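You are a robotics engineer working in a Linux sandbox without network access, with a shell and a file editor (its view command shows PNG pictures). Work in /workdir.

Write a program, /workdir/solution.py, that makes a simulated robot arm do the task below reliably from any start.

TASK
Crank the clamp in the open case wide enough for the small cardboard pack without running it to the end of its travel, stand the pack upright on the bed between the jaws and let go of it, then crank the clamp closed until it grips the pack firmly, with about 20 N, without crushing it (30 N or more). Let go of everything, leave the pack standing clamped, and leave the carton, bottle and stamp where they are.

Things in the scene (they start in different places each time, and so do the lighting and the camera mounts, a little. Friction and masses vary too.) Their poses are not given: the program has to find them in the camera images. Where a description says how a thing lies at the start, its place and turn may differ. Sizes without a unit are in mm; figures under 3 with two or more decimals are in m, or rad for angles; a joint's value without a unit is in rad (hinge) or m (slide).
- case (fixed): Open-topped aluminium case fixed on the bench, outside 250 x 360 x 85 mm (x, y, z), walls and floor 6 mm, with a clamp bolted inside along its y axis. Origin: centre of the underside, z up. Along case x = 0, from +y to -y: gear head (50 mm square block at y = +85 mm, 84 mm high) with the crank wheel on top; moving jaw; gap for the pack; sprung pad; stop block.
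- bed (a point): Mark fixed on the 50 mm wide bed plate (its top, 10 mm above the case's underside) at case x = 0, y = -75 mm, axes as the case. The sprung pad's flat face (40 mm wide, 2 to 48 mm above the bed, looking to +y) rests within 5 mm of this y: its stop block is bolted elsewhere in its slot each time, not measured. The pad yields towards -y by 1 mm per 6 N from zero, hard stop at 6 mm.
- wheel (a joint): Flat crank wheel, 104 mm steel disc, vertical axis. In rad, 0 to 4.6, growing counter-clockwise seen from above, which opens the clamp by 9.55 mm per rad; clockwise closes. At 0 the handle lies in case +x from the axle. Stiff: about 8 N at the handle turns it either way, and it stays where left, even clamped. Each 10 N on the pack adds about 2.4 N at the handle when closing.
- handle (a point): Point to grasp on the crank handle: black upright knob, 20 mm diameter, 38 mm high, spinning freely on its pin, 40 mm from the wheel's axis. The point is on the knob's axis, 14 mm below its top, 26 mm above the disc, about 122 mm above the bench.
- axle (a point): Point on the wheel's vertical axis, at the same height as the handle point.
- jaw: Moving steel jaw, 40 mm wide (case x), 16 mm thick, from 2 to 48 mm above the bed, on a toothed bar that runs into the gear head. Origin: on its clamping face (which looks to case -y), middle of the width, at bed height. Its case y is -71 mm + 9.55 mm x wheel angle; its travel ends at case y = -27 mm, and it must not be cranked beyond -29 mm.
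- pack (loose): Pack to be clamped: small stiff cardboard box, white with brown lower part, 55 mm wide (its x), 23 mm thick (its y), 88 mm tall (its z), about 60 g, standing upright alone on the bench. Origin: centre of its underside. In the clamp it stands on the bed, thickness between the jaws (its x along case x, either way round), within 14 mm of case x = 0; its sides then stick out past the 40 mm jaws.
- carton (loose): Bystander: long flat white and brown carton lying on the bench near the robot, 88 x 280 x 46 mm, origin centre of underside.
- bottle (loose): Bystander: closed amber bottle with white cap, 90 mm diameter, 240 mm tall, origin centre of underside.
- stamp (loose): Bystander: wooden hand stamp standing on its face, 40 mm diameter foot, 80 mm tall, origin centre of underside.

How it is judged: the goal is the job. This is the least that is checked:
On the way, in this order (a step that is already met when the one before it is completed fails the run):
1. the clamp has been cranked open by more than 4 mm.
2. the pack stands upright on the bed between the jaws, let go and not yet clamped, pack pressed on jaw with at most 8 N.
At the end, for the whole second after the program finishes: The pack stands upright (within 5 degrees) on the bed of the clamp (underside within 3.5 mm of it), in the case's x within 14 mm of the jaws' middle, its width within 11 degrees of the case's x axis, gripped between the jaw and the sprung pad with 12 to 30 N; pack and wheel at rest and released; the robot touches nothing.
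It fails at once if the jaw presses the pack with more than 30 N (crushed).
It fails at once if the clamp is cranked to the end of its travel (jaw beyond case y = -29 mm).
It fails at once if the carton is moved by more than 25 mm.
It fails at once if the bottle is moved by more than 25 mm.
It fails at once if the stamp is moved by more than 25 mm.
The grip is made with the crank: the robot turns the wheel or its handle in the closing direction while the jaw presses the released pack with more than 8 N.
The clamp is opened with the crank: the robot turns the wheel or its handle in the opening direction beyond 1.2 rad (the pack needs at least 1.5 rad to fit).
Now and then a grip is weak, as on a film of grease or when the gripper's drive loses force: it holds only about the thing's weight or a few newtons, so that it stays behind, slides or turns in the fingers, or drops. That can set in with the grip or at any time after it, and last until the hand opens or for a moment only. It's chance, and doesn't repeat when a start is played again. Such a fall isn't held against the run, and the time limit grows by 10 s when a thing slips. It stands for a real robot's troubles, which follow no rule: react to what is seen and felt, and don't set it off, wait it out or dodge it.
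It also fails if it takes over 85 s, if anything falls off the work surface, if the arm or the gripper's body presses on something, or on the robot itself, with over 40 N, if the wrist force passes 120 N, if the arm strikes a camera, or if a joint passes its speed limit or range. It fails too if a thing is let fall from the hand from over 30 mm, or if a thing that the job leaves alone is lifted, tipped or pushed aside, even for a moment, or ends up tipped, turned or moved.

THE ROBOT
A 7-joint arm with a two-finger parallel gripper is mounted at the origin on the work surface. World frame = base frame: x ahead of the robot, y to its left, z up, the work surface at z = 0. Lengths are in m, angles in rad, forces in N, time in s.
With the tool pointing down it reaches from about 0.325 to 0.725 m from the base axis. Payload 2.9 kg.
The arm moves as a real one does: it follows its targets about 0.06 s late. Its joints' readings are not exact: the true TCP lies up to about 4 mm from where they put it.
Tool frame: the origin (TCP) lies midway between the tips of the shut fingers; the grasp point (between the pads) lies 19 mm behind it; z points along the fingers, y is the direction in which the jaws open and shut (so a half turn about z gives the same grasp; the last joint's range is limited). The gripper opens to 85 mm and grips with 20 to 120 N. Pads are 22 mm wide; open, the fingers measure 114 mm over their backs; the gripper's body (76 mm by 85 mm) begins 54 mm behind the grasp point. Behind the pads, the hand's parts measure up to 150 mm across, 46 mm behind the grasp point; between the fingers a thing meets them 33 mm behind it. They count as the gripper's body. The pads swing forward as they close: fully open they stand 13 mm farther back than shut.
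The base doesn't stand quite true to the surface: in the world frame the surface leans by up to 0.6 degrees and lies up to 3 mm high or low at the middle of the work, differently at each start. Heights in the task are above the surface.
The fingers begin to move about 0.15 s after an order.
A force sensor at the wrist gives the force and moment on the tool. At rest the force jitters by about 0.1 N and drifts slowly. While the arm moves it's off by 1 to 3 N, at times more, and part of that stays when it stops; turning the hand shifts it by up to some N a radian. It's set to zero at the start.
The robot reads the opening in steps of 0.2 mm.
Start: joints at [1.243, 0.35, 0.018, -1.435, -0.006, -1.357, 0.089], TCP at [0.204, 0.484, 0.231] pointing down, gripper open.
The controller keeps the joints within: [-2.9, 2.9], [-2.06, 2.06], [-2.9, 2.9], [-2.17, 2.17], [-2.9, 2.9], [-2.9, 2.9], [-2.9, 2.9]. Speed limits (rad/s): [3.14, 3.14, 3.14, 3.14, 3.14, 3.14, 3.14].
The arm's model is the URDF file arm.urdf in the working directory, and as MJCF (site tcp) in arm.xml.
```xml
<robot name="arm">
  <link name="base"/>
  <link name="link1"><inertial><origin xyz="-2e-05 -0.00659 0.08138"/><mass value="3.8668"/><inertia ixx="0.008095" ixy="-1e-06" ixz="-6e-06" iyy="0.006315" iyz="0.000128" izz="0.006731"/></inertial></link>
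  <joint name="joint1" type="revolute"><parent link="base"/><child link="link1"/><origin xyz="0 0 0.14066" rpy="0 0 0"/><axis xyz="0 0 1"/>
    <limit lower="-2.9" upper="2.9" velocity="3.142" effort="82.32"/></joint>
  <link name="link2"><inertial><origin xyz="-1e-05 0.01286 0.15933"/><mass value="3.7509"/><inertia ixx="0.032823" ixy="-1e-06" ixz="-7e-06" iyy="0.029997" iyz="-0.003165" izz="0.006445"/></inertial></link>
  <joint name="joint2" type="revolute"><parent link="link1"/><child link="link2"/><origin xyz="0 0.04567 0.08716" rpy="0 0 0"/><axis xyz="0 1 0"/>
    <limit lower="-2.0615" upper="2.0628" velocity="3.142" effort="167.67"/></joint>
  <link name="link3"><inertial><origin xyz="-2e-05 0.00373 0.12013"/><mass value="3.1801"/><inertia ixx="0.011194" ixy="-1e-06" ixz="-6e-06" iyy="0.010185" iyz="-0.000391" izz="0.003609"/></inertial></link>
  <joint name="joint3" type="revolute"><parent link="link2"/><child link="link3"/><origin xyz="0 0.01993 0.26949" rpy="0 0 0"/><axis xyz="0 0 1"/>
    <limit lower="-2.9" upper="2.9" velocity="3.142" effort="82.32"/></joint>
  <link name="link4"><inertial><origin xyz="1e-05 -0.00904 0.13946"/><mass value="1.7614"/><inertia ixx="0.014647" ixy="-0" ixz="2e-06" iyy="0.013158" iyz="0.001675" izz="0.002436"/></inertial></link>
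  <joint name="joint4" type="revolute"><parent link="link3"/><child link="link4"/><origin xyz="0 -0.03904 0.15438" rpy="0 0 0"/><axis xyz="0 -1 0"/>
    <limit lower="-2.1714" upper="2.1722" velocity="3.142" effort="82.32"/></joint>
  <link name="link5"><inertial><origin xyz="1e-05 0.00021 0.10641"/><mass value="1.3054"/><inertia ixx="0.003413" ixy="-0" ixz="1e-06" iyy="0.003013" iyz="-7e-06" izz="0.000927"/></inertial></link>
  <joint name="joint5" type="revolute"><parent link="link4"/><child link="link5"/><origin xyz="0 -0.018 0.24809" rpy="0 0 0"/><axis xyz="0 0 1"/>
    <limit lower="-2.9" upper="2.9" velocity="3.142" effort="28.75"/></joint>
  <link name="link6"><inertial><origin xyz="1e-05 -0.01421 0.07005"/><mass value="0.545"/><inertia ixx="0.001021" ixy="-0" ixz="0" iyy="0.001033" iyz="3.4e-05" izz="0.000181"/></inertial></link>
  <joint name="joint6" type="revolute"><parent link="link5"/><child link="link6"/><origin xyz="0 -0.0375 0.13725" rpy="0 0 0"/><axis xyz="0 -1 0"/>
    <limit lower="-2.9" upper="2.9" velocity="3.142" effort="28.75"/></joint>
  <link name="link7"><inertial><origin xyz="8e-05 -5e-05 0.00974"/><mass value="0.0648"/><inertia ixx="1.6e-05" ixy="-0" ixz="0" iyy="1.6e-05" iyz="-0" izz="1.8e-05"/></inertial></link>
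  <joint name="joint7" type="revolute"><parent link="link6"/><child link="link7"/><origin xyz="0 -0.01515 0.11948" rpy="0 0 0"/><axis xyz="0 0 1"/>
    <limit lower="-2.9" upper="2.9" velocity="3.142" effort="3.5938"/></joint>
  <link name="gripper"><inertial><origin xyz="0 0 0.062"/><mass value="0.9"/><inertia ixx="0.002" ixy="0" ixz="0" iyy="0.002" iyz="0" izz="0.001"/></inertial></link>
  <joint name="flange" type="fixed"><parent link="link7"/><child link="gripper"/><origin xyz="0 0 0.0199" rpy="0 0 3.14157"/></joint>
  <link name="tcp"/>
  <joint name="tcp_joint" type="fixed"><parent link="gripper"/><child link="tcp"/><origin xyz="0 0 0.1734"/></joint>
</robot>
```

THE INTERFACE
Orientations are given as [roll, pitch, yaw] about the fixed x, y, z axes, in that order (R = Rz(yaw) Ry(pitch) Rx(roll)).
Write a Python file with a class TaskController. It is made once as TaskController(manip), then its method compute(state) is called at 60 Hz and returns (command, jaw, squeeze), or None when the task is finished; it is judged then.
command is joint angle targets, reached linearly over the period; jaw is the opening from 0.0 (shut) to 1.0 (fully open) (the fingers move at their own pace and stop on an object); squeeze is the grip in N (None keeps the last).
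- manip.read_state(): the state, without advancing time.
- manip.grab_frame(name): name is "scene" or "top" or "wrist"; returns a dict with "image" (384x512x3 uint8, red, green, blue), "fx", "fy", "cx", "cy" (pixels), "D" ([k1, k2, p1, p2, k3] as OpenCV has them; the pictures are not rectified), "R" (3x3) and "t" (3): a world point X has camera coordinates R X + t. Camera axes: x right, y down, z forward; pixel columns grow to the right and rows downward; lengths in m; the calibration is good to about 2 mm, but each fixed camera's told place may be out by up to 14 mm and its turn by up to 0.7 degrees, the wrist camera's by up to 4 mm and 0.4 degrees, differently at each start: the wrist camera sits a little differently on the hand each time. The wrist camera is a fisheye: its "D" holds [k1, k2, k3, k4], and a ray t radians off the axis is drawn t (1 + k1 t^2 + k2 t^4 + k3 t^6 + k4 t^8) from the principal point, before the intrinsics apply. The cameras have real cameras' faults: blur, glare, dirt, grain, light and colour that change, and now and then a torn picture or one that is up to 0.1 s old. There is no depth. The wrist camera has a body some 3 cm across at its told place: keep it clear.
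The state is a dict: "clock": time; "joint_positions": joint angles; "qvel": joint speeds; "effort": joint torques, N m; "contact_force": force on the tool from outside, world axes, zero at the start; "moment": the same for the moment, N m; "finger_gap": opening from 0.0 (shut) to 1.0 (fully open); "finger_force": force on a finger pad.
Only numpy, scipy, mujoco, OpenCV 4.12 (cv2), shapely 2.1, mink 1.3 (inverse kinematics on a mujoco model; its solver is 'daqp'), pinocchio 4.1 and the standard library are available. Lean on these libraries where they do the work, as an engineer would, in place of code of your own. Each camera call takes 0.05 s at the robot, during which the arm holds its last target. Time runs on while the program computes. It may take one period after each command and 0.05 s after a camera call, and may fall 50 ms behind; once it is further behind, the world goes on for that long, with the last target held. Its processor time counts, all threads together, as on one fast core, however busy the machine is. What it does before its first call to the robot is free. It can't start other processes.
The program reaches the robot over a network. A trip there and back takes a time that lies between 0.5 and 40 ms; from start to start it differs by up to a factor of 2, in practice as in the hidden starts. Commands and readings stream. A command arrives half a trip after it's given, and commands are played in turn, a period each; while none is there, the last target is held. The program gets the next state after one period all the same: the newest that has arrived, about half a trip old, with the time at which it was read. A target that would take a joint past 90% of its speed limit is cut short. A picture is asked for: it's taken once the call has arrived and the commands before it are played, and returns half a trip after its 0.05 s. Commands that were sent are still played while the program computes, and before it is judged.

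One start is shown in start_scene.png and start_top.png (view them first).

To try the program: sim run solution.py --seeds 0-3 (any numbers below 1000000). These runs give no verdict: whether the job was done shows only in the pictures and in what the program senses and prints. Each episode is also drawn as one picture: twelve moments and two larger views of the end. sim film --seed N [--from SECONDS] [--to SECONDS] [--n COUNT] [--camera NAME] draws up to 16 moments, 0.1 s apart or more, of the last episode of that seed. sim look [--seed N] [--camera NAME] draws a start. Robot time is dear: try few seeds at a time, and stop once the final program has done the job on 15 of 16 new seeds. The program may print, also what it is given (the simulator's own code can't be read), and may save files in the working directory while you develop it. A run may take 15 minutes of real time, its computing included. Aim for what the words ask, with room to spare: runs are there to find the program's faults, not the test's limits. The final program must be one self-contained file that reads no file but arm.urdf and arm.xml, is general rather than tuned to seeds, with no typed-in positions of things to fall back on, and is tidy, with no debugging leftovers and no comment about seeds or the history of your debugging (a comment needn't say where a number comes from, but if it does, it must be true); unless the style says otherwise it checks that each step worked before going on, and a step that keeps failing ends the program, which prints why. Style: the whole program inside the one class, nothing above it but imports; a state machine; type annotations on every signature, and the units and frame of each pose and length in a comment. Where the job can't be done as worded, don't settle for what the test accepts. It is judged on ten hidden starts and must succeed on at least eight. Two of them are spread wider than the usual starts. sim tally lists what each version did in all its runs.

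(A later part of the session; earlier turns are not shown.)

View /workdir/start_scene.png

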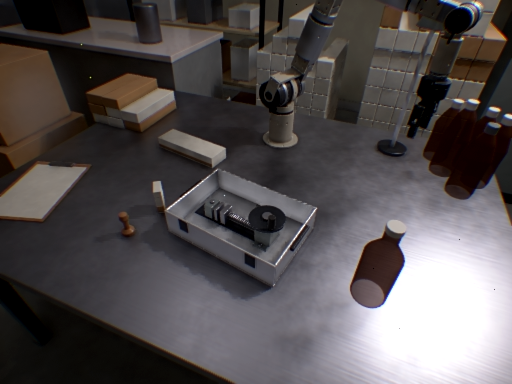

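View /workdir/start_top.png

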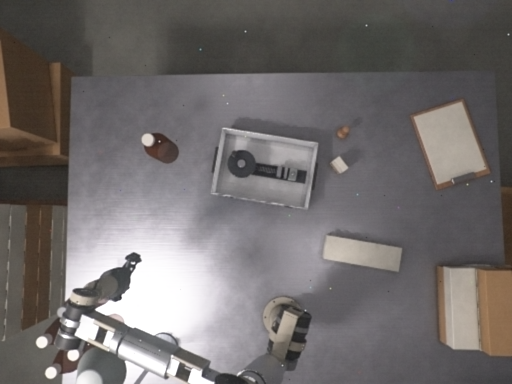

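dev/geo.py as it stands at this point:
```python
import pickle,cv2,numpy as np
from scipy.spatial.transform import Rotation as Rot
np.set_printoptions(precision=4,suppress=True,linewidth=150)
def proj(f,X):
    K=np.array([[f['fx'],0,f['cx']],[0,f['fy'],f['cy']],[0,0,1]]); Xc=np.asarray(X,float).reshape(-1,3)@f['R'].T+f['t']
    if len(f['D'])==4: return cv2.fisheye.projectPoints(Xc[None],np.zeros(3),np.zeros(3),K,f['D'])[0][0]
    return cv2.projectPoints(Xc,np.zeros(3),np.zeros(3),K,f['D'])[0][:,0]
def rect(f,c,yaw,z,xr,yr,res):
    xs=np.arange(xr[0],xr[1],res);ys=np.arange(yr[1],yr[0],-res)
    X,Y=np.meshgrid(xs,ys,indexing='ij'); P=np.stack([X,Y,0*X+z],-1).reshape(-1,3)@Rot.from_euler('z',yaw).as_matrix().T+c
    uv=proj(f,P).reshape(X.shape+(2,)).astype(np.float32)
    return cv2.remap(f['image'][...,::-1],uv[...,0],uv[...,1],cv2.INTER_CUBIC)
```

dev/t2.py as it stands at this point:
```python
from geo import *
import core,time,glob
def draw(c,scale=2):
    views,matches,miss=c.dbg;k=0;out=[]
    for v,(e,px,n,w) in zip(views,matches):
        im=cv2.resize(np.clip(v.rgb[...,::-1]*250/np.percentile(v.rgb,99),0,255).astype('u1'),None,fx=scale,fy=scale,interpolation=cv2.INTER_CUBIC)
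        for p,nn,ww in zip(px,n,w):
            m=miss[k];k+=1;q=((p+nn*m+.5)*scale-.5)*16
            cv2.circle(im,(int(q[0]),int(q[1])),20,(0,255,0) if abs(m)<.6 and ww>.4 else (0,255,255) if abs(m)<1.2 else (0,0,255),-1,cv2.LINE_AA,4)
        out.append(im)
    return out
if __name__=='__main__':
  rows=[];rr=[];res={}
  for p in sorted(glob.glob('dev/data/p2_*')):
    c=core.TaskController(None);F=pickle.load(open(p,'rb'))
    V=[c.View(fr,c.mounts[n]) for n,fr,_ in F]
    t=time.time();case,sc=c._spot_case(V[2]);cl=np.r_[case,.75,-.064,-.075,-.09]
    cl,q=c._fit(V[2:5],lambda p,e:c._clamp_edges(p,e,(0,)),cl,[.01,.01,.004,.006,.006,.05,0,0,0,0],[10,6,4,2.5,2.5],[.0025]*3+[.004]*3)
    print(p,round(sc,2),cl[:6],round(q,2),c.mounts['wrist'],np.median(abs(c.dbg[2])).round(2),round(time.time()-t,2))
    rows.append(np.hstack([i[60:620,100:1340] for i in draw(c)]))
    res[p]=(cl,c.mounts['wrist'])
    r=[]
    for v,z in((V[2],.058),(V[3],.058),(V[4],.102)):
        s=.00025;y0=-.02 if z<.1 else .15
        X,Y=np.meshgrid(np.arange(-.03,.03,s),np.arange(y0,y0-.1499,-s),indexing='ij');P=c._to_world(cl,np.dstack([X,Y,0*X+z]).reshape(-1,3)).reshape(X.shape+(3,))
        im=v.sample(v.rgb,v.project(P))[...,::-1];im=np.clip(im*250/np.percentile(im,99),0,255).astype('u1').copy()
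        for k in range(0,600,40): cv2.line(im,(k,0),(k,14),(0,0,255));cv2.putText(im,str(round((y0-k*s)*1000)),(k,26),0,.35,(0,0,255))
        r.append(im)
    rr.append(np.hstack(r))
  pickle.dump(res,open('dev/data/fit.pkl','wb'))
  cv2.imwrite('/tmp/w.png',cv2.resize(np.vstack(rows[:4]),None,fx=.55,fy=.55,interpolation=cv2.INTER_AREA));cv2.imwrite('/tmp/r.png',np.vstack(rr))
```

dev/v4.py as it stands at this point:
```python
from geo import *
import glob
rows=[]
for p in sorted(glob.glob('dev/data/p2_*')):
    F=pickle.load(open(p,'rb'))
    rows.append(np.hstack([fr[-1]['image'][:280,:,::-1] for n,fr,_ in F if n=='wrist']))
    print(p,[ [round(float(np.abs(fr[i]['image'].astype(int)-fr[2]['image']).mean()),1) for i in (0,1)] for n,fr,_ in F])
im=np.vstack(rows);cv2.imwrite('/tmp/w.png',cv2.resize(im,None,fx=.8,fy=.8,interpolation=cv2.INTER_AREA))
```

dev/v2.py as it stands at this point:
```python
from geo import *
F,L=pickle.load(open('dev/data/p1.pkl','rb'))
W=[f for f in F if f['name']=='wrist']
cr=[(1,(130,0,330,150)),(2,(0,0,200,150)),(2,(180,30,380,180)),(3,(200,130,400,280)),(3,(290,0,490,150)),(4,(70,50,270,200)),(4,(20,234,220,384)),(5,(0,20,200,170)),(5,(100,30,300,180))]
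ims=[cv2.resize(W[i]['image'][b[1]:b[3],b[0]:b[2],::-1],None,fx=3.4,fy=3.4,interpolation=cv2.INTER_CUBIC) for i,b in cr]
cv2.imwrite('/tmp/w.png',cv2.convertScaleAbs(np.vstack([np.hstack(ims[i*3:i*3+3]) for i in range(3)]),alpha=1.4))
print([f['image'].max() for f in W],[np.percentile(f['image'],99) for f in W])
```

```bash
cd /workdir; cat > solution.py <<'EOF'
from __future__ import annotations

from collections import Counter, deque
from collections.abc import Callable, Generator, Sequence
from enum import Enum, auto
from typing import Any

import cv2
import mink
import mujoco
import numpy as np
from scipy.optimize import least_squares
from scipy.spatial.transform import Rotation


class TaskController:
    """Cranks the clamp open, stands the pack between its jaws and cranks it shut to about 20 N.

    Things are found by fitting wire models to the edges in the pictures. The clamping force is
    read off the sprung pad's deflection, with the wrist force as a guard.

    Units are m, rad, N and s throughout. The arrays that are passed around:
      hand pose  [x, y, z, yaw, tilt]: the TCP in the world frame. The tool points down, is tilted
                 about its y axis and then turned about the vertical.
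      pack pose  [x, y, z, roll, pitch, yaw]: the centre of its underside in the world frame.
      clamp      the case's pose, as for the pack, then the wheel angle and the case-frame y of the
                 jaw's face, of the pad's face and of the stop block's bolt.
      edges      rows [point (3), tangent (3), polarity, part] in the thing's own frame. Seen from
                 above, polarity 1 is brighter on the left, -1 on the right, 0 either way.
    """

    class State(Enum):
        FIND_CASE = auto()
        SURVEY_CLAMP = auto()
        OPEN_CLAMP = auto()
        CHECK_OPENING = auto()
        FIND_PACK = auto()
        PICK_PACK = auto()
        PLACE_PACK = auto()
        CHECK_PLACING = auto()
        CLOSE_CLAMP = auto()
        CHECK_GRIP = auto()
        DONE = auto()

    class Setback(Exception):
        """A step did not work: why, and the state from which to try again."""

        def __init__(self, reason: str, resume: TaskController.State) -> None:
            super().__init__(reason)
            self.resume = resume

    Motion = Generator[None, None, Any]  # yields once per control period
    Step = Generator[None, None, State]  # a state's work; returns the next state

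    RATE = 60.0  # Hz
    TRIES = 4  # setbacks in one state that end the program

    # The robot.
    STROKE = 0.085  # m, the fingers' full opening
    CAMERA_OFFSET = np.array([0.084, -0.020, 0.0])  # m, world frame at yaw 0: TCP to below the camera
    REACH = (0.33, 0.70)  # m from the base axis, for viewpoints
    HOVER = 0.16  # m, TCP above the bench: clears the clamp, the pack and the stamp
    HIGH = 0.30  # m, TCP above the bench: clears the bottle too

    # The clamp, in m in the case frame.
    CASE, KNOB, JAW, PAD, BLOCK = range(5)  # its parts
    ANGLE, JAW_Y, PAD_Y, BOLT_Y = range(6, 10)  # places in the clamp array
    CASE_SIZE = np.array([0.250, 0.360, 0.085])
    AXLE = np.array([0.0, 0.085, 0.0])
    CRANK_RADIUS = 0.040
    KNOB_GRIP_Z = 0.113  # TCP height on the knob: the fingertips pass over the wheel's hub
    BED_Z, JAW_TOP_Z = 0.010, 0.058
    JAW_SHUT_Y = -0.071
    BOLT_BEHIND_PAD = 0.0324  # with the pad unloaded
    LEAD = 0.00955  # m of jaw travel per rad
    WIDEST_ANGLE = 3.85  # rad, which leaves the jaw 5 mm short of the forbidden part of its travel
    OPEN_GAP = 0.038  # m between jaw and pad while the pack goes in
    PAD_STIFFNESS = 6000.0  # N/m
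    GRIP, GRIP_TOLERANCE = 20.0, 4.0  # N on the pack

    # The pack, in m in its own frame.
    PACK_SIZE = np.array([0.055, 0.023, 0.088])
    BAND_Z = 0.026  # top of the brown part
    PACK_GRIP_Z = 0.060  # TCP height on it: the fingertips stay above the jaws

    class View:
        """A picture with the lens distortion taken out, and the camera that took it."""

        FINGER_ROW = 240  # px: the wrist camera sees the hand below this row

        def __init__(self, frames: Sequence[dict[str, Any]], mount: np.ndarray) -> None:
            """mount: the camera's shift (m) and turn (rad) from its told pose, in its own frame."""
            frame = frames[len(frames) // 2]
            self.mount, self.R, self.t = mount, np.array(frame["R"]), np.array(frame["t"])
            raw = np.sort([f["image"] for f in frames], axis=0)[len(frames) // 2]  # outvotes a torn one
            lens = np.array([[frame["fx"], 0, frame["cx"]], [0, frame["fy"], frame["cy"]], [0, 0, 1]])
            self.K, size, undistort = lens.copy(), raw.shape[1::-1], cv2.initUndistortRectifyMap
            if len(frame["D"]) == 4:
                raw = cv2.medianBlur(raw, 3)[:self.FINGER_ROW]
                self.K[:2, 2], size, undistort = (360, 270), (720, 340), cv2.fisheye.initUndistortRectifyMap
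            u, v = undistort(lens, np.array(frame["D"]), np.eye(3), self.K, size, cv2.CV_32FC1)
            self.valid = np.float32((u > 3) & (u < raw.shape[1] - 4) & (v > 3) & (v < raw.shape[0] - 4))
            rgb = cv2.remap(raw, u, v, cv2.INTER_CUBIC, borderMode=cv2.BORDER_REPLICATE)
            red, green, blue = cv2.split(cv2.GaussianBlur(np.float32(rgb), (0, 0), 0.8))
            self.grey = (red + green + blue) / 3
            self.slope = self.unit_slope(self.grey) * self.valid[..., None]
            warmth = (red - blue) / (red + blue + 20)
            self.brown = np.clip((warmth - np.median(warmth[::4, ::4]) - 0.03) / 0.15, 0, 1) * self.valid

        @staticmethod
        def unit_slope(grey: np.ndarray) -> np.ndarray:
            """The brightness gradient, of length 1 on any clear edge and 0 on a plain surface."""
            dx, dy = (cv2.Sobel(np.log(grey + 15), -1, *axis, scale=1 / 8) for axis in ((1, 0), (0, 1)))
            length = np.sqrt(dx * dx + dy * dy + 0.02 ** 2)
            return cv2.merge([dx / length, dy / length])

        @staticmethod
        def sample(image: np.ndarray, pixels: np.ndarray) -> np.ndarray:
            """The image's values at an array (n, m, 2) of pixel positions."""
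            return cv2.remap(image, np.float32(pixels), None, cv2.INTER_LINEAR)

        def matrix(self, mount: np.ndarray | None = None) -> np.ndarray:
            """The 3 x 4 projection from the world frame (m) to pixels."""
            mount = self.mount if mount is None else mount
            return self.K @ cv2.Rodrigues(mount[3:])[0] @ np.c_[self.R, self.t - mount[:3]]

        def eye(self) -> np.ndarray:
            """The camera's position in the world frame (m)."""
            return self.R.T @ (self.mount[:3] - self.t)

        def project(self, points: np.ndarray, mount: np.ndarray | None = None) -> np.ndarray:
            """The pixels of world points (m)."""
            matrix = self.matrix(mount)
            rays = points @ matrix[:, :3].T + matrix[:, 3]
            return rays[..., :2] / np.maximum(rays[..., 2:], 1e-3)

        def sweep(self, points: np.ndarray, shifts: np.ndarray) -> tuple[np.ndarray, np.ndarray]:
            """Pixel columns and rows (shift, point) of world points moved by each world shift (m)."""
            matrix = self.matrix()
            rays, moves = np.float32(points @ matrix[:, :3].T + matrix[:, 3]), np.float32(shifts @ matrix[:, :3].T)
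            u, v, depth = (np.add.outer(moves[:, i], rays[:, i]) for i in range(3))
            depth = np.maximum(depth, 1e-3)
            return u / depth, v / depth

        def agreement(self, edges: np.ndarray, shifts: np.ndarray) -> np.ndarray:
            """How well (-1 to 1) each world-frame edge lies on one in the picture, for each shift (m)."""
            u, v = self.sweep(edges[:, :3], shifts)
            tu, tv, tw = np.float32(self.matrix()[:, :3] @ edges[:, 3:6].T)
            du, dv = tu - u * tw, tv - v * tw
            gu, gv = cv2.split(cv2.remap(self.slope, u, v, cv2.INTER_LINEAR))
            across, along = gu * dv - gv * du, gu * du + gv * dv
            sign = np.where(edges[:, 6] == 0, 1, np.sign(across) * np.float32(edges[:, 6])) if edges[:, 6].any() else 1
            return (sign * across * across - along * along) / (du * du + dv * dv + 1e-6)

        def match(self, edges: np.ndarray, reach: float) -> tuple[np.ndarray, np.ndarray, np.ndarray]:
            """The picture's edge within reach (px) of each world-frame edge: pixel, normal and weight.

            The weight is -1 for an edge that is out of the picture.
            """
            here = self.project(edges[:, :3])
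            along = self.project(edges[:, :3] + 1e-3 * edges[:, 3:6]) - here
            along /= np.maximum(np.linalg.norm(along, axis=1, keepdims=True), 1e-9)
            normal = along[:, ::-1] * [1, -1]
            offsets = np.arange(-reach - 1, reach + 1.01, 0.5)
            pixels = here[:, None] + offsets[:, None] * normal[:, None]
            profile = np.mean([self.sample(self.grey, pixels + k * along[:, None]) for k in (-1.2, 0, 1.2)], axis=0)
            slope = (profile[:, 2:] - profile[:, :-2]) / (profile.mean(axis=1, keepdims=True) + 15)
            slope = np.where(edges[:, 6:7] == 0, np.abs(slope), slope * edges[:, 6:7])
            before, middle, after, offsets = slope[:, :-2], slope[:, 1:-1], slope[:, 2:], offsets[2:-2]
            peaks = np.maximum(middle, 0) * ((middle >= before) & (middle > after))
            best = np.arange(len(edges)), np.argmax(np.sqrt(peaks) * np.exp(-(offsets / reach) ** 2), axis=1)
            bend = np.minimum(before[best] - 2 * middle[best] + after[best], -1e-9)
            offset = offsets[best[1]] + np.clip((before[best] - after[best]) / bend, -1, 1) / 4
            weight = peaks[best] ** 2 / (peaks[best] ** 2 + 0.02 ** 2)
            inside = self.sample(self.valid, pixels).min(axis=1) > 0.99
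            return here + offset[:, None] * normal, normal, np.where(inside, weight, -1)

    # ---------------------------------------------------------------- the state machine

    def __init__(self, manip: Any) -> None:
        cv2.setNumThreads(1)
        model = mujoco.MjModel.from_xml_path("arm.xml")
        self.arm = mink.Configuration(model)
        self.tool_task = mink.FrameTask("tcp", "site", position_cost=1.0, orientation_cost=1.0)
        self.elbow_task = mink.PostureTask(model, cost=[0, 0, 0.01, 0, 0, 0, 0], gain=0.05)
        self.elbow_task.set_target(np.zeros(model.nq))
        self.limits = [mink.ConfigurationLimit(model, min_distance_from_limits=0.03)]
        self.pack_model = self._pack_model(0.004)
        self.rough_pack_model = self._pack_model(0.018)

        self.mounts = {name: np.zeros(6) for name in ("top", "scene", "wrist")}  # see View
        self.fixed_views: list[TaskController.View] = []
        self.clamp, self.pack = np.zeros(10), np.zeros(6)
        self.pack_guesses: list[np.ndarray] = []  # pack poses still to be looked at
        self.pack_in_clamp = False
        self.pad_rest = self.BOLT_BEHIND_PAD  # m along case y, bolt to unloaded pad
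        self.squash = 0.0  # m along case y by which the jaw has pushed the pad back; < 0: play left
        self.forces: deque[np.ndarray] = deque(maxlen=6)  # N, world frame

        self.manip = manip
        self.state = manip.read_state()
        self.joints = np.array(self.state["joint_positions"])
        tool = self._tool()
        self.hand = np.r_[tool[:3, 3], np.arctan2(tool[1, 0], tool[0, 0]), 0]  # commanded hand pose
        self.opening, self.squeeze = self.STROKE, 25.0  # m, N
        self.machine = self._run()

    def compute(self, state: dict[str, Any]) -> tuple[np.ndarray, float, float] | None:
        self.state = state
        self.forces.append(np.array(state["contact_force"]))
        try:
            next(self.machine)
        except StopIteration:
            return None
        return self.joints, self.opening / self.STROKE, self.squeeze

    def _run(self) -> Motion:
        state, setbacks = self.State.FIND_CASE, Counter()
        while state is not self.State.DONE:
            try:
                state = yield from getattr(self, f"_{state.name.lower()}")()
            except self.Setback as setback:
                setbacks[state] += 1
                print(f"{self.state['clock']:.1f} s, {state.name}: {setback}")
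                if setbacks[state] >= self.TRIES:
                    print(f"Giving up: {state.name} failed {self.TRIES} times.")
                    return
                state = setback.resume
        print(f"Done at {self.state['clock']:.1f} s: the pack is held with {self.squash * self.PAD_STIFFNESS:.1f} N.")

    def _find_case(self) -> Step:
        self.fixed_views = [self._picture("top"), self._picture("scene")]
        self.clamp, score = self._spot_case(self.fixed_views[0])
        if score < 0.3:
            yield from self._wait(0.3)
            raise self.Setback("no case in the top picture", self.State.FIND_CASE)
        return self.State.SURVEY_CLAMP

    def _survey_clamp(self) -> Step:
        """Measures the clamp from three sides, which also shows how the wrist camera really sits."""
        above = self._viewpoint(self._to_world(self.clamp, [0.06, 0, 0]), self.HIGH, self.clamp[5])
        if self.hand[2] < self.HIGH - 0.01:
            yield from self._move(np.r_[(3 * self.hand[:2] + above[:2]) / 4, self.HIGH, self.hand[3:]])
        self.mounts["wrist"][:] = 0
        views = [(yield from self._look(above))]
        clamp, score = self._spot_case(views[0])
        if score < 0.2 or np.linalg.norm(clamp[:2] - self.clamp[:2]) > 0.08:
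            raise self.Setback("the case is not where the top camera saw it", self.State.SURVEY_CLAMP)
        self.clamp = clamp
        views.append((yield from self._look(self._gap_viewpoint())))
        views.append((yield from self._look(self._wheel_viewpoint())))
        if not self._fit_clamp(views):
            raise self.Setback("the clamp does not match the pictures", self.State.SURVEY_CLAMP)
        return self.State.OPEN_CLAMP

    def _open_clamp(self) -> Step:
        yield from self._sight_knob(self.State.CHECK_OPENING)
        angle = self.clamp[self.ANGLE] + (self.OPEN_GAP - self._gap()) / self.LEAD
        yield from self._crank(min(angle, self.WIDEST_ANGLE), self.State.CHECK_OPENING)
        return self.State.CHECK_OPENING

    def _check_opening(self) -> Step:
        self._measure_jaws((yield from self._look(self._gap_viewpoint())), self.State.CHECK_OPENING)
        if self._gap() < self.OPEN_GAP - 0.005:
            raise self.Setback(f"the gap is only {1000 * self._gap():.0f} mm", self.State.OPEN_CLAMP)
        return self.State.FIND_PACK

    def _find_pack(self) -> Step:
        if not self.pack_guesses:
            self.pack_guesses = self._guess_pack()
        guess = self.pack_guesses.pop(0)
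        yaw, views = self._grasp_yaw(guess), []
        for side in (1, -1):
            spot = guess[:3] + Rotation.from_euler("z", yaw).apply([0.035, 0.08 * side, 0])
            views.append((yield from self._look(self._viewpoint(spot, self.HOVER, yaw))))
        guess, _ = self._scan_pack(views, guess[:3] + self._grid(0.036, 0.003), self._upright_turns())[0]
        self.pack, quality = self._fit(views, self._pack_edges, guess, [0.004] * 3 + [0, 0, 0.15], (5, 3, 2))
        if quality < 0.45:
            raise self.Setback("no pack where it was expected", self.State.FIND_PACK)
        self.pack_guesses = [self.pack]
        return self.State.PICK_PACK

    def _pick_pack(self) -> Step:
        grasp = np.r_[self._to_world(self.pack, [0, 0, self.PACK_GRIP_Z]), self._grasp_yaw(self.pack), 0]
        self.opening = self.PACK_SIZE[1] + 0.020
        yield from self._move(grasp + [0, 0, 0.045, 0, 0])
        yield from self._settle()
        if (yield from self._lower(grasp[2], 0.07, 6.0)):
            yield from self._rise()
            raise self.Setback("the fingers met something above the pack", self.State.FIND_PACK)
        yield from self._settle()
        if abs((yield from self._grasp(25.0)) - self.PACK_SIZE[1]) > 0.003:
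            yield from self._let_go()
            raise self.Setback("the fingers did not close on the pack", self.State.FIND_PACK)
        return self.State.PLACE_PACK

    def _place_pack(self) -> Step:
        middle = (self.clamp[self.JAW_Y] + self.clamp[self.PAD_Y]) / 2
        seat = np.r_[self._to_world(self.clamp, [0, middle, self.BED_Z + self.PACK_GRIP_Z]), self.clamp[5], 0]
        height = self.clamp[2] + self.CASE_SIZE[2] + self.PACK_GRIP_Z + 0.035
        self._picture("wrist")
        yield from self._move(np.r_[self.hand[:2], height, self.hand[3:]], 0.2)
        self._picture("wrist")
        yield from self._move(np.r_[seat[:2], height, seat[3:]], 0.3)
        yield from self._move(seat + [0, 0, 0.06, 0, 0], 0.2)
        yield from self._settle()
        self._picture("wrist")
        yield from self._lower(seat[2] + 0.010, 0.06, 5.0)
        yield from self._lower(seat[2] - 0.010, 0.015, 2.5)
        self._picture("wrist")
        yield from self._let_go()
        self.pack = np.r_[self._to_world(self.clamp, [0, middle, self.BED_Z]), self.clamp[3:6]]
        return self.State.CHECK_PLACING

    def _check_placing(self) -> Step:
        view = yield from self._look(self._gap_viewpoint())
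        self.pack_in_clamp = True
        self._measure_jaws(view, self.State.CHECK_PLACING)
        self.pad_rest = self.clamp[self.PAD_Y] - self.clamp[self.BOLT_Y]
        self.squash = self.PACK_SIZE[1] - self._gap()
        return self.State.CLOSE_CLAMP

    def _close_clamp(self) -> Step:
        yield from self._sight_knob(self.State.CHECK_GRIP)
        turn = (self.GRIP / self.PAD_STIFFNESS - self.squash) / self.LEAD
        yield from self._crank(self.clamp[self.ANGLE] - turn, self.State.CHECK_GRIP)
        return self.State.CHECK_GRIP

    def _check_grip(self) -> Step:
        self._measure_jaws((yield from self._look(self._gap_viewpoint())), self.State.CHECK_GRIP)
        rest = self.clamp[self.BOLT_Y] + self.pad_rest
        by_pad, by_jaw = rest - self.clamp[self.PAD_Y], rest + self.PACK_SIZE[1] - self.clamp[self.JAW_Y]
        self.squash = (by_pad + by_jaw) / 2 if by_pad > 0.0008 else by_jaw
        force = max(self.squash, 0) * self.PAD_STIFFNESS
        if abs(force - self.GRIP) > self.GRIP_TOLERANCE:
            raise self.Setback(f"the pack is held with {force:.0f} N", self.State.CLOSE_CLAMP)
        return self.State.DONE

    # ---------------------------------------------------------------- the crank

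    def _sight_knob(self, resume: State) -> Motion:
        """Measures the wheel's place and angle with the hand turned as it will be on the knob."""
        view = yield from self._look(self._wheel_viewpoint())
        if not self._fit_knob(view):
            raise self.Setback("the knob is not where the jaw puts it", resume)

    def _crank(self, goal: float, resume: State) -> Motion:
        """Takes the knob, turns the wheel to the goal angle (rad) and lets go."""
        start = self.clamp[self.ANGLE]
        knob = self._to_world(self.clamp, self.AXLE + self._crank_arm(start) + [0, 0, self.KNOB_GRIP_Z])
        self.opening = 0.044
        yield from self._move(np.r_[knob + [0, 0, 0.035], self.clamp[5] - np.pi / 2, 0])
        yield from self._settle()
        if (yield from self._lower(knob[2], 0.06, 6.0)):
            yield from self._rise()
            raise self.Setback("the fingers met something above the wheel", resume)
        yield from self._settle()
        zero = self._force()
        held = abs((yield from self._grasp(50.0)) - 0.020) < 0.003
        if held:
            held = yield from self._turn_wheel(start, goal, zero)
        yield from self._let_go()
        if not held:
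            raise self.Setback("the knob slipped in the fingers", resume)

    def _turn_wheel(self, start: float, goal: float, zero: np.ndarray) -> Motion:
        """Leads the held knob round its circle, giving way across it. Returns whether it stayed held.

        zero: the wrist force (N, world frame) with the hand free.
        """
        turn = Rotation.from_euler("xyz", self.clamp[3:6]).as_matrix()
        axle = self.hand[:3] - turn @ self._crank_arm(start)  # m, world frame, at the TCP's height
        sense, grip_gap = np.sign(goal - start), self._finger_gap()
        angle, speed, still = start, 0.0, 0
        while still < 0.4 * self.RATE:
            left = abs(goal - angle)
            limit = 0.45 if self.pack_in_clamp and left < 0.6 else 1.1  # rad/s
            speed = min(speed + 3.0 / self.RATE, max(limit, speed - 3.0 / self.RATE), np.sqrt(4.0 * left))
            angle += sense * min(speed / self.RATE, left)
            still += left < 1e-6
            arm = turn @ self._crank_arm(angle)
            tangent = np.cross(turn[:, 2], arm) / self.CRANK_RADIUS
            force = self._force() - zero
            across = force - (force @ tangent) * tangent
            axle += 0.0004 * (across - np.clip(across, -1.5, 1.5)) / self.RATE
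            self._aim(np.r_[axle + arm, self.hand[3:]])
            yield
            if abs(self._finger_gap() - grip_gap) > 0.002:
                return False
        self.clamp[self.ANGLE] = angle
        return True

    def _crank_arm(self, angle: float) -> np.ndarray:
        """From the axle to the knob, in m in the case frame."""
        return self.CRANK_RADIUS * np.array([np.cos(angle), np.sin(angle), 0])

    def _gap(self) -> float:
        """Between jaw and pad, in m along case y."""
        return self.clamp[self.JAW_Y] - self.clamp[self.PAD_Y]

    # ---------------------------------------------------------------- arm and hand

    def _tool(self) -> np.ndarray:
        """The measured tool frame in the world frame (4 x 4, m)."""
        self.arm.update(np.array(self.state["joint_positions"]))
        return self.arm.get_transform_frame_to_world("tcp", "site").as_matrix()

    def _force(self) -> np.ndarray:
        """The smoothed wrist force in the world frame (N)."""
        return np.mean(self.forces, axis=0)

    def _finger_gap(self) -> float:
        """Between the pads, in m."""
        return self.state["finger_gap"] * self.STROKE

    def _solve(self, hand: np.ndarray, joints: np.ndarray) -> np.ndarray:
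        """The joint angles for a hand pose, starting from those of a pose near it."""
        turn = mink.SO3.from_rpy_radians(np.pi, hand[4], hand[3])
        self.tool_task.set_target(mink.SE3.from_rotation_and_translation(turn, hand[:3]))
        self.arm.update(joints)
        for _ in range(2):
            change = mink.solve_ik(self.arm, [self.tool_task, self.elbow_task], 1.0, "daqp", 1e-6, limits=self.limits)
            self.arm.integrate_inplace(change, 1.0)
        return self.arm.q

    def _aim(self, hand: np.ndarray) -> None:
        """Commands a hand pose for this period."""
        self.hand, self.joints = hand, self._solve(hand, self.joints)

    def _move(self, goal: np.ndarray, speed: float = 0.35) -> Motion:
        """Moves straight to a hand pose at a mean speed (m/s), or as the joints allow."""
        start, path = self.hand, [self.joints]
        if np.abs(goal - start).max() < 0.002:
            return
        for share in np.linspace(0.2, 1, 5):
            path.append(self._solve(start + (goal - start) * share, path[-1]))
        joint_time = 5 * np.abs(np.diff(path, axis=0)).max() / 1.3  # at 1.3 rad/s the peak is 2.4
        periods = round(self.RATE * max(0.35 + np.linalg.norm(goal[:3] - start[:3]) / speed, joint_time))
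        for u in np.arange(1, periods + 1) / periods:
            self._aim(start + (goal - start) * u ** 3 * (10 - 15 * u + 6 * u * u))
            yield

    def _wait(self, seconds: float) -> Motion:
        for _ in range(round(seconds * self.RATE)):
            yield

    def _settle(self) -> Motion:
        """Waits until the arm has crept up to its target."""
        yield from self._wait(0.1)
        for _ in range(round(0.7 * self.RATE)):
            if np.linalg.norm(self._tool()[:3, 3] - self.hand[:3]) < 0.001 and np.abs(self.state["qvel"]).max() < 0.012:
                return
            yield

    def _lower(self, z: float, speed: float, limit: float) -> Motion:
        """Lowers the TCP to world z (m) at a speed (m/s). Returns whether a force over limit (N) stopped it."""
        zero, pace = self._force()[2], 0.0
        while (left := self.hand[2] - z) > 1e-5:
            if self._force()[2] - zero > limit:
                self._aim(np.r_[self.hand[:2], self._tool()[2, 3], self.hand[3:]])
                return True
            pace = min(pace + 0.4 / self.RATE, speed, np.sqrt(0.6 * left))
            self._aim(self.hand - [0, 0, min(pace / self.RATE, left), 0, 0])
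            yield
        return False

    def _rise(self) -> Motion:
        yield from self._move(np.r_[self.hand[:2], self.clamp[2] + self.HOVER, self.hand[3:]], 0.25)

    def _grasp(self, squeeze: float) -> Motion:
        """Shuts the fingers with a force (N). Returns the gap (m) at which they stop."""
        self.opening, self.squeeze = 0.0, squeeze
        yield from self._fingers_at_rest()
        return self._finger_gap()

    def _let_go(self, margin: float = 0.020) -> Motion:
        """Opens the fingers by a margin (m) and draws the hand up."""
        self.opening = min(max(self._finger_gap(), self.PACK_SIZE[1]) + margin, self.STROKE)
        yield from self._fingers_at_rest()
        yield from self._rise()

    def _fingers_at_rest(self) -> Motion:
        yield from self._wait(0.25)
        gaps: deque[float] = deque(maxlen=8)
        for _ in range(round(self.RATE)):
            gaps.append(self._finger_gap())
            if len(gaps) == gaps.maxlen and np.ptp(gaps) < 0.0005:
                return
            yield

    def _grasp_yaw(self, pack: np.ndarray) -> float:
        """The hand's yaw (rad, world frame) across the pack's thickness that is nearest the case's."""
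        return self.clamp[5] + (pack[5] - self.clamp[5] + np.pi / 2) % np.pi - np.pi / 2

    # ---------------------------------------------------------------- taking pictures

    def _picture(self, camera: str) -> View:
        return self.View([self.manip.grab_frame(camera) for _ in range(3)], self.mounts[camera])

    def _look(self, hand: np.ndarray) -> Motion:
        """Returns the wrist camera's view from a hand pose."""
        yield from self._move(hand)
        yield from self._settle()
        return self._picture("wrist")

    def _viewpoint(self, spot: np.ndarray, height: float, yaw: float) -> np.ndarray:
        """The hand pose that puts the camera over a world point, with the TCP at a height over the bench (m)."""
        xy = (spot - Rotation.from_euler("z", yaw).apply(self.CAMERA_OFFSET))[:2]
        radius = np.linalg.norm(xy)
        return np.r_[xy * np.clip(radius, *self.REACH) / radius, self.clamp[2] + height, yaw, 0]

    def _gap_viewpoint(self) -> np.ndarray:
        return self._viewpoint(self._to_world(self.clamp, [0.005, -0.064, 0]), self.HOVER, self.clamp[5])

    def _wheel_viewpoint(self) -> np.ndarray:
        spot = self._to_world(self.clamp, self.AXLE - [0, 0.02, 0])
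        return self._viewpoint(spot, self.HOVER + 0.03, self.clamp[5] - np.pi / 2)

    # ---------------------------------------------------------------- wire models

    @staticmethod
    def _to_world(pose: np.ndarray, points: Sequence[float] | np.ndarray) -> np.ndarray:
        """Points (m) from the frame of the thing with this pose to the world frame."""
        return np.asarray(points) @ Rotation.from_euler("xyz", pose[3:6]).as_matrix().T + pose[:3]

    @staticmethod
    def _to_local(pose: np.ndarray, points: np.ndarray) -> np.ndarray:
        """Points (m) from the world frame to the frame of the thing with this pose."""
        return (points - pose[:3]) @ Rotation.from_euler("xyz", pose[3:6]).as_matrix()

    @staticmethod
    def _grid(half: float, step: float) -> np.ndarray:
        """Shifts (m) that cover a square in the x-y plane."""
        ticks = np.arange(-half, half + step / 2, step)
        return np.stack(np.meshgrid(ticks, ticks, [0.0]), axis=-1).reshape(-1, 3)

    @staticmethod
    def _line(a: Sequence[float], b: Sequence[float], step: float, polarity: int = 0, part: int = 0) -> np.ndarray:
        """Edges from a to b, about a step apart (m)."""
        span = np.subtract(b, a)
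        length = np.linalg.norm(span)
        count = max(2, round(length / step))
        points = a + span * (np.arange(count)[:, None] + 0.5) / count
        return np.c_[points, np.tile([*span / length, polarity, part], (count, 1))]

    @staticmethod
    def _ring(centre: Sequence[float], radius: float, count: int, polarity: int, part: int = 0) -> np.ndarray:
        """Edges counter-clockwise round a level circle (m)."""
        turn = np.arange(count) * 2 * np.pi / count
        cos, sin, zero = np.cos(turn), np.sin(turn), np.zeros(count)
        return np.c_[centre + radius * np.c_[cos, sin, zero], -sin, cos, zero, zero + polarity, zero + part]

    def _posed(self, pose: np.ndarray, edges: np.ndarray) -> np.ndarray:
        """Edges in the world frame, for a pack pose or a clamp."""
        turn = Rotation.from_euler("xyz", pose[3:6]).as_matrix()
        points = edges[:, :3] if len(pose) == 6 else self._assembled(pose, edges)
        return np.c_[points @ turn.T + pose[:3], edges[:, 3:6] @ turn.T, edges[:, 6:]]

    def _assembled(self, clamp: np.ndarray, edges: np.ndarray) -> np.ndarray:
        """The edges' points in the case frame (m), each part moved to where the clamp has it."""
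        shifts = np.zeros((5, 3))
        shifts[self.KNOB], shifts[self.JAW:, 1] = self._crank_arm(clamp[self.ANGLE]), clamp[self.JAW_Y:]
        return edges[:, :3] + shifts[edges[:, 7].astype(int)]

    def _clamp_edges(self, clamp: np.ndarray, eye: np.ndarray) -> np.ndarray:
        """The edges of case and clamp that can be seen from a world point (m)."""
        eye = self._to_local(clamp, eye)
        x, y, z = self.CASE_SIZE * [0.5, 0.5, 1]
        rim = [(-x, -y, z), (x, -y, z), (x, y, z), (-x, y, z)]
        disc = self._ring(self.AXLE + [0, 0, 0.097], 0.0514, 60, -1)
        outward = (disc[:, :3] - self.AXLE) * [1, 1, 0]
        rows = [self._line(rim[i - 1], rim[i], 0.012) for i in range(4)] + [
            self._line((0.0245, -0.155, self.BED_Z), (0.0245, 0.025, self.BED_Z), 0.006, -1),  # the bed
            self._line((-0.0245, 0.025, self.BED_Z), (-0.0245, -0.155, self.BED_Z), 0.006, -1),
            self._line((-0.02, -0.1633, self.BED_Z), (0.02, -0.1633, self.BED_Z), 0.004, -1),
            disc[((eye - disc[:, :3]) * outward).sum(axis=1) < 0.001],  # where its side does not show
            self._ring(self.AXLE + [0, 0, 0.1055], 0.0144, 30, 1),  # the hub
            self._ring(self.AXLE + [0, 0, 0.136], 0.010, 24, 0, self.KNOB),
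            self._ring((0, 0, 0.0645), 0.0069, 16, 1, self.BLOCK),  # the bolt
            self._line((-0.016, -0.014, 0.057), (0.016, -0.014, 0.057), 0.002, 1, self.BLOCK)]
        for part, low, high in ((self.JAW, -0.0002, 0.0162), (self.PAD, -0.0102, 0.0002)):
            rows.append(self._line((-0.016, low, self.JAW_TOP_Z), (0.016, low, self.JAW_TOP_Z), 0.002, 1, part))
            rows.append(self._line((0.016, high, self.JAW_TOP_Z), (-0.016, high, self.JAW_TOP_Z), 0.002, 1, part))
        edges = np.vstack(rows)
        wall, top = 0.006, z - 0.002
        screens = [[(-x, -y, 0), (wall - x, y, top)], [(x - wall, -y, 0), (x, y, top)],
                   [(-x, -y, 0), (x, wall - y, top)], [(-x, y - wall, 0), (x, y, top)],
                   [(-0.023, -0.125, 0.011), (0.023, clamp[self.JAW_Y] + 0.016, 0.055)],  # block to jaw
                   [(-0.052, 0.033, 0.090), (0.052, 0.137, 0.093)]]  # the disc
        if self.pack_in_clamp:
            half = self.PACK_SIZE * [0.5, 0.5, 0] + [0.002, 0.002, 0]
            foot = self._to_local(clamp, self.pack[:3])
            screens.append([foot - half, foot + half + [0, 0, self.PACK_SIZE[2]]])
        points = self._assembled(clamp, edges)[:, None, None]
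        with np.errstate(divide="ignore", invalid="ignore"):
            cuts = (np.array(screens) - points) / (eye - points)  # along each sight line, 1 at the eye
        enter, leave = cuts.min(axis=2).max(axis=2), cuts.max(axis=2).min(axis=2)
        return edges[~((leave > np.maximum(enter, 0.005)) & (enter < 1)).any(axis=1)]

    def _pack_model(self, step: float) -> tuple[np.ndarray, np.ndarray]:
        """The pack's edges a step (m) apart, and the two faces (see _facing) that meet in each."""
        x, y, z = self.PACK_SIZE * [0.5, 0.5, 1]
        corners, rows, faces = [(x, -y), (x, y), (-x, y), (-x, -y)], [], []
        for side, a in enumerate(corners):
            b = corners[(side + 1) % 4]
            for low, high, other in (((*a, z), (*b, z), 4), ((*a, 0), (*b, 0), 5), ((*b, 0), (*b, z), (side + 1) % 4),
                                     ((*a, self.BAND_Z), (*b, self.BAND_Z), side)):
                rows.append(self._line(low, high, step))
                faces += [(side, other)] * len(rows[-1])
        return np.vstack(rows), np.array(faces)

    def _facing(self, eye: np.ndarray) -> np.ndarray:
        """How squarely the pack's +x, +y, -x, -y, top and bottom face look at points in its frame (m)."""
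        half = self.PACK_SIZE / 2
        x, y, z = np.moveaxis(eye - [0, 0, half[2]], -1, 0)
        heights = np.stack([x, y, -x, -y, z, -z], axis=-1) - half[[0, 1, 0, 1, 2, 2]]
        return heights / np.linalg.norm(eye, axis=-1, keepdims=True)

    def _pack_edges(self, pack: np.ndarray, eye: np.ndarray) -> np.ndarray:
        """The pack's edges that can be seen from a world point (m)."""
        edges, faces = self.pack_model
        return edges[self._facing(self._to_local(pack, eye))[faces].max(axis=1) > 0.08]

    # ---------------------------------------------------------------- finding things

    def _fit(self, views: Sequence[View], outline: Callable[[np.ndarray, np.ndarray], np.ndarray],
             guess: np.ndarray, spread: Sequence[float], reaches: Sequence[float],
             mount_spread: Sequence[float] = (0,) * 6) -> tuple[np.ndarray, float]:
        """Fits a pack pose or a clamp, and if asked the camera's mount, to the edges in one camera's views.

        The spreads say how far each value may be out (m, rad; 0 holds it), the reaches how far (px)
        to seek the edges in each round. Returns the result and the share of the edges that it meets.
        """
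        prior, scale = np.r_[guess, views[0].mount], np.r_[spread, mount_spread]
        free = np.flatnonzero(scale)

        def unpack(x: np.ndarray) -> list[np.ndarray]:
            values = prior.copy()
            values[free] += x * scale[free]
            return np.split(values, [len(guess)])

        def misses(x: np.ndarray) -> np.ndarray:
            pose, mount = unpack(x)
            return np.concatenate([
                ((view.project(self._posed(pose, edges)[:, :3], mount) - pixels) * normals).sum(axis=1)
                for view, edges, pixels, normals in matches])

        def cost(x: np.ndarray) -> np.ndarray:
            return np.r_[x, np.sqrt(weights) * np.arctan(4 * misses(x) / reach)]

        x, pose = np.zeros(len(free)), guess
        for reach in reaches:
            matches, weights = [], np.empty(0)
            for view in views:
                edges = outline(pose, view.eye())
                pixels, normals, weight = view.match(self._posed(pose, edges), reach)
                seen = weight >= 0
                matches.append((view, edges[seen], pixels[seen], normals[seen]))
                weights = np.r_[weights, weight[seen]]
            x = least_squares(cost, x, max_nfev=4, ftol=1e-3).x
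            pose, views[0].mount[:] = unpack(x)
        return pose, float(weights @ (np.abs(misses(x)) < 1.2) / max(len(weights), 12))

    def _parts(self, *parts: int) -> Callable[[np.ndarray, np.ndarray], np.ndarray]:
        """An outline, for _fit, of these parts of the clamp only."""
        def outline(clamp: np.ndarray, eye: np.ndarray) -> np.ndarray:
            edges = self._clamp_edges(clamp, eye)
            return edges[np.isin(edges[:, 7], parts)]
        return outline

    def _landmarks(self, clamp: np.ndarray, eye: np.ndarray) -> np.ndarray:
        """The outline of bed, disc and hub, which cannot be taken for edges next to them."""
        edges = self._parts(self.CASE)(clamp, eye)
        return edges[edges[:, 6] != 0]

    def _spot_case(self, view: View) -> tuple[np.ndarray, float]:
        """A rough clamp and its score from a view from above: first the dark disc, then the turn about it."""
        cell, corner, half = 0.003, np.array([0.15, -0.55]), 20  # m, m in the world frame, cells
        matrix = view.matrix()
        plan = cv2.warpPerspective(view.grey, np.c_[matrix[:, :2] * cell, matrix @ [*corner, 0.097, 1]], (250, 370),
                                   flags=cv2.WARP_INVERSE_MAP | cv2.INTER_LINEAR, borderMode=cv2.BORDER_REPLICATE)
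        xy = self._grid(half * cell, cell)[:, :2].reshape(2 * half + 1, -1, 2)
        radius = np.linalg.norm(xy, axis=2, keepdims=True) + 1e-9
        rings = np.exp(-((radius - 0.0514) / cell) ** 2) - np.exp(-((radius - 0.0144) / cell) ** 2)
        response = cv2.matchTemplate(view.unit_slope(plan), np.float32(xy / radius * rings), cv2.TM_CCORR)
        axles = np.zeros((3, 3))  # m, world frame
        for axle in axles:
            peak = cv2.minMaxLoc(response)[3]
            cv2.circle(response, peak, 10, 0, -1)
            axle[:2] = corner + (np.array(peak) + half) * cell
        clamp = np.r_[-self.AXLE, 0, 0, 0, 0, self.JAW_SHUT_Y, -0.075, -0.075 - self.BOLT_BEHIND_PAD]
        edges = self._posed(clamp, self._parts(self.CASE)(clamp, np.array([0, 0, 10.0])))
        yaws = np.radians(np.arange(-180, 180, 1.5))
        scores = np.array([view.agreement(self._posed(np.r_[0, 0, 0, 0, 0, yaw], edges), axles).mean(axis=1)
                           for yaw in yaws])
        turn, place = np.unravel_index(scores.argmax(), scores.shape)
        clamp[:3], clamp[5] = axles[place] - Rotation.from_euler("z", yaws[turn]).apply(self.AXLE), yaws[turn]
        return clamp, float(scores.max())

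    def _slide(self, view: View, parts: Sequence[int], shifts: np.ndarray) -> tuple[int, float]:
        """Which case-frame shift (m) of these parts suits the view best, and its score."""
        edges = self._posed(self.clamp, self._parts(*parts)(self.clamp, view.eye()))
        scores = view.agreement(edges, self._to_world(self.clamp, shifts) - self.clamp[:3]).mean(axis=1)
        return int(scores.argmax()), float(scores.max())

    def _scan_jaws(self, view: View) -> None:
        """Sets the jaw, the pad and the stop block roughly, by trying all the places they can have."""
        if self.pack_in_clamp:
            loaded, rest = self.clamp[self.BOLT_Y] + self.pad_rest - 0.0065, self.clamp[self.BOLT_Y] + self.pad_rest
            ranges = [((self.PAD,), loaded, rest + 0.001), ((self.JAW,), loaded + self.PACK_SIZE[1], -0.026)]
        else:
            ranges = [((self.PAD, self.BLOCK), -0.083, -0.067), ((self.JAW,), -0.073, -0.026)]
        for parts, low, high in ranges:
            values = [self.JAW_Y + part - self.JAW for part in parts]
            moves = np.arange(low, high, 0.0004) - self.clamp[values[0]]
            self.clamp[values] += moves[self._slide(view, parts, np.outer(moves, [0, 1, 0]))[0]]

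    def _scan_knob(self, view: View) -> float:
        """Sets the wheel angle roughly, near the one that the jaw's place implies. Returns the score."""
        self.clamp[self.ANGLE] = angle = (self.clamp[self.JAW_Y] - self.JAW_SHUT_Y) / self.LEAD
        angles = angle + np.arange(-0.3, 0.3, 0.01)
        shifts = np.array([self._crank_arm(a) for a in angles]) - self._crank_arm(angle)
        best, score = self._slide(view, (self.KNOB,), shifts)
        self.clamp[self.ANGLE] = angles[best]
        return score

    def _fit_clamp(self, views: Sequence[View]) -> bool:
        """Fits the whole clamp and the wrist camera's mount to the high, the gap and the wheel view."""
        case, mount = [0.01, 0.01, 0.003, 0.005, 0.005, 0.05], [0.002] * 3 + [0.003] * 3
        self.clamp, _ = self._fit(views, self._landmarks, self.clamp, case + [0] * 4, (14, 8, 4), mount)
        self._scan_jaws(views[1])
        self._scan_knob(views[2])
        self.clamp, quality = self._fit(views, self._clamp_edges, self.clamp, case + [0.1] + [0.002] * 3, (3, 2), mount)
        return quality > 0.55

    def _fit_knob(self, view: View) -> bool:
        """Refits the wheel angle, and within the arm's error the case's place, to a view of the wheel."""
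        self.clamp, _ = self._fit([view], self._landmarks, self.clamp, [0.0005] * 2 + [0] * 8, (4, 2))
        self._scan_knob(view)
        self.clamp, quality = self._fit([view], self._parts(self.KNOB), self.clamp, [0] * 6 + [0.1, 0, 0, 0], (3, 2))
        return quality > 0.15

    def _measure_jaws(self, view: View, resume: State) -> None:
        """Refits the jaw, the pad and the stop block to a view of the gap."""
        self.clamp, _ = self._fit([view], self._landmarks, self.clamp, [0.0005] * 2 + [0] * 8, (4, 2))
        self._scan_jaws(view)
        self.clamp, quality = self._fit([view], self._parts(self.JAW, self.PAD, self.BLOCK), self.clamp,
                                        [0] * 7 + [0.002] * 3, (3, 2))
        if quality < 0.5:
            raise self.Setback("the jaws cannot be made out", resume)

    def _upright_turns(self) -> np.ndarray:
        """[roll, pitch, yaw] (rad, world frame) of a standing pack, for all its turns."""
        return np.outer(np.radians(np.arange(0, 180, 12)), [0, 0, 1])

    def _scan_pack(self, views: Sequence[View], places: np.ndarray, turns: np.ndarray) -> list[tuple[np.ndarray, float]]:
        """Tries the pack at all world places (m) in all turns. Returns the best distinct poses with their scores."""
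        edges, faces = self.rough_pack_model
        band = faces[:, 0] == faces[:, 1]
        scores = np.zeros((len(turns), len(places)))
        for score, turn in zip(scores, turns):
            pose = np.r_[0, 0, 0, turn]
            turned = self._posed(pose, edges)
            low, high = (self._to_world(pose, edges[band, :3] + [0, 0, dz]) for dz in (-self.BAND_Z / 2, 0.03))
            for view in views:
                facing = np.float32(np.clip(5 * self._facing(self._to_local(pose, view.eye() - places)), 0, 1))
                seen = np.maximum(facing[:, faces[:, 0]], facing[:, faces[:, 1]])
                brown, white = (cv2.remap(view.brown, *view.sweep(spots, places), cv2.INTER_LINEAR) for spots in (low, high))
                score += (view.agreement(turned, places) * seen).sum(axis=1) / seen.sum(axis=1)
                score += 0.4 * ((brown - 2 * white) * seen[:, band]).sum(axis=1) / (seen[:, band].sum(axis=1) + 1)
        found = []
        for _ in range(self.TRIES):
            turn, place = np.unravel_index(scores.argmax(), scores.shape)
            found.append((np.r_[places[place], turns[turn]], float(scores[turn, place]) / len(views)))
            scores[:, np.linalg.norm(places - places[place], axis=1) < 0.05] = -np.inf
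        return found

    def _guess_pack(self) -> list[np.ndarray]:
        """Likely pack poses from the fixed cameras' first pictures, once the case has shown how they sit."""
        places = self._grid(0.75, 0.005)
        radius, outside = np.linalg.norm(places, axis=1), np.abs(self._to_local(self.clamp, places)[:, :2])
        places = places[(places[:, 0] > 0.1) & (radius > 0.28) & (radius < 0.76)
                        & (outside > self.CASE_SIZE[:2] / 2 + 0.01).any(axis=1)] + [0, 0, self.clamp[2]]
        clutter = np.zeros(len(places))
        for view in self.fixed_views:
            edges = self._posed(self.clamp, self._parts(self.CASE)(self.clamp, view.eye()))
            shifts = self._grid(0.036, 0.003)
            view.mount[:] = 0
            view.mount[:3] = shifts[view.agreement(edges, -shifts @ view.R).mean(axis=1).argmax()]
            self._fit([view], self._parts(self.CASE), self.clamp, [0] * 10, (3, 2), [0.006] * 3 + [0.005] * 3)
            busy = cv2.blur((view.slope ** 2).sum(axis=2), (15, 15))
            clutter += np.sqrt(np.abs(view.sample(busy, view.project(places[:, None] + [0, 0, 0.05]))[:, 0]))
        places = places[clutter > np.quantile(clutter, 0.65)]
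        return [pose for pose, _ in self._scan_pack(self.fixed_views, places, self._upright_turns())]
EOF
cat > dev/tail.py <<'EOF'


import pickle as _pk, time as _time, glob as _glob
_Base=TaskController
class TaskController(_Base):
    def __init__(s,manip):
        s.rec=[];s.log=[];s.fits=[];s.cur='';s.slow=0
        super().__init__(manip)
        for st in s.State:
            n='_'+st.name.lower()
            if hasattr(s,n): setattr(s,n,s._wrap(st.name,getattr(s,n)))
    def _wrap(s,name,f):
        def g():
            s.cur=name;t=s.state['clock']
            try: r=yield from f()
            finally:
                c=s.clamp
                print(f"  {name} {t:.1f}-{s.state['clock']:.1f} ang {c[6]:.3f} jaw {1e3*c[7]:.2f} (by ang {-71+9.55*c[6]:.2f}) pad {1e3*c[8]:.2f} p-b {1e3*(c[8]-c[9]):.2f} gap {1e3*(c[7]-c[8]):.2f} q",[round(q,2) for q in s.fits]);s.fits=[]
                if name=='SURVEY_CLAMP': print('    case',c[:6].round(4),'mount',s.mounts['wrist'].round(4))
                if name=='FIND_PACK': print('    pack',s.pack.round(4))
            return r
        return g
    def _fit(s,*a,**k):
        r=super()._fit(*a,**k);s.fits.append(r[1]);return r
    def _picture(s,camera,*a,**k):
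        grab=s.manip.grab_frame;fr=[]
        class M:
            def grab_frame(_,n): fr.append(grab(n));return fr[-1]
        m=s.manip;s.manip=M()
        try: v=super()._picture(camera,*a,**k)
        finally: s.manip=m
        s.rec.append(dict(cam=camera,frames=fr,state=s.cur,t=s.state['clock'],hand=s.hand.copy(),clamp=s.clamp.copy(),pack=s.pack.copy(),mount=s.mounts[camera].copy(),joints=s.state['joint_positions']));return v
    def compute(s,state):
        err=None
        try: r=super().compute(state)
        except Exception:
            import traceback;print(traceback.format_exc());r=None
        s.log.append((state,s.hand.copy(),s.joints.copy(),s.opening,s.cur,s.clamp.copy()))
        if r is None or (state['clock']>84 and not s.slow):
            s.slow=1;n=f'dev/data/r_{TAG}_{s.clamp[0]:.2f}_{s.clamp[1]:.2f}.pkl';_pk.dump((s.rec,s.log),open(n,'wb'));print('  saved',n)
        return r
EOF
cat > dev/mk.sh <<'EOF'
#!/bin/bash
# usage: mk.sh tag [extra]
cat solution.py dev/tail.py $2 > dev/run.py; echo "TAG='$1'" >> dev/run.py
EOF
chmod +x dev/mk.sh
cat > dev/off.py <<'EOF'
import sys;sys.path.insert(0,'.')
from geo import *
import solution,time,glob
class M:
    def read_state(s): return dict(joint_positions=[1.243,0.35,0.018,-1.435,-0.006,-1.357,0.089],clock=0)
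class C(solution.TaskController):
    def __init__(s): super().__init__(M());s.q=[]
    def _fit(s,*a,**k):
        r=super()._fit(*a,**k);s.q.append(round(r[1],2));return r
def show(c,v,pose,edges,centre,size=330,scale=3):
    im=cv2.cvtColor(cv2.resize(np.clip(v.grey*250/np.percentile(v.grey,99),0,255).astype('u1'),None,fx=scale,fy=scale,interpolation=cv2.INTER_CUBIC),cv2.COLOR_GRAY2BGR)
    for u in v.project(c._posed(pose,edges)[:,:3]):
        if np.abs(u).max()<2000: cv2.circle(im,tuple((((u+.5)*scale-.5)*16).astype(int).tolist()),16,(0,0,255),-1,cv2.LINE_AA,4)
    return cv2.getRectSubPix(im,(size,size) if np.isscalar(size) else size,tuple(map(float,v.project(np.array(centre))*scale)))
EOF
cat > dev/t7.py <<'EOF'
from off import *
fit=pickle.load(open('dev/data/fit.pkl','rb'));rows=[]
for p in sorted(glob.glob('dev/data/p2_*')):
    c=C();F=pickle.load(open(p,'rb'));t=time.time();V=[c.View(fr,c.mounts[n]) for n,fr,_ in F];t1=time.time()
    s0=c._spot_case(V[0])[1];c.clamp,s=c._spot_case(V[2]);t2=time.time();c._fit_clamp(V[2:5]);t3=time.time()
    print(p,round(s0,2),round(s,2),c.clamp,c.mounts['wrist'],'\n   d',c.clamp[:9]-fit[p][0][:9])
    c._fit_knob(V[4]);c._measure_jaws(V[3],None);print('    ',c.clamp)
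    c.fixed_views=V[:2];t4=time.time();g=c._guess_pack();t5=time.time()
    W=V[5:7];r=c._scan_pack(W,g[0][:3]+c._grid(.036,.003),c._upright_turns());pk,q=c._fit(W,c._pack_edges,r[0][0],[0.004]*3+[0,0,0.15],(5,3,2))
    print('  ',g[0],r[0],pk,c.q,np.diff([t,t1,t2,t3,t4,t5,time.time()]).round(2))
    rows.append(np.hstack([show(c,V[3],c.clamp,c._clamp_edges(c.clamp,V[3].eye()),c._to_world(c.clamp,[0,-.08,.058]),(500,300)),show(c,V[4],c.clamp,c._clamp_edges(c.clamp,V[4].eye()),c._to_world(c.clamp,[.02,.1,.11]),(500,300))]+[show(c,v,pk,c._pack_edges(pk,v.eye()),pk[:3]+[0,0,.05],300) for v in W]))
cv2.imwrite('/tmp/w.png',np.vstack(rows))
EOF
OMP_NUM_THREADS=1 python dev/t7.py
```

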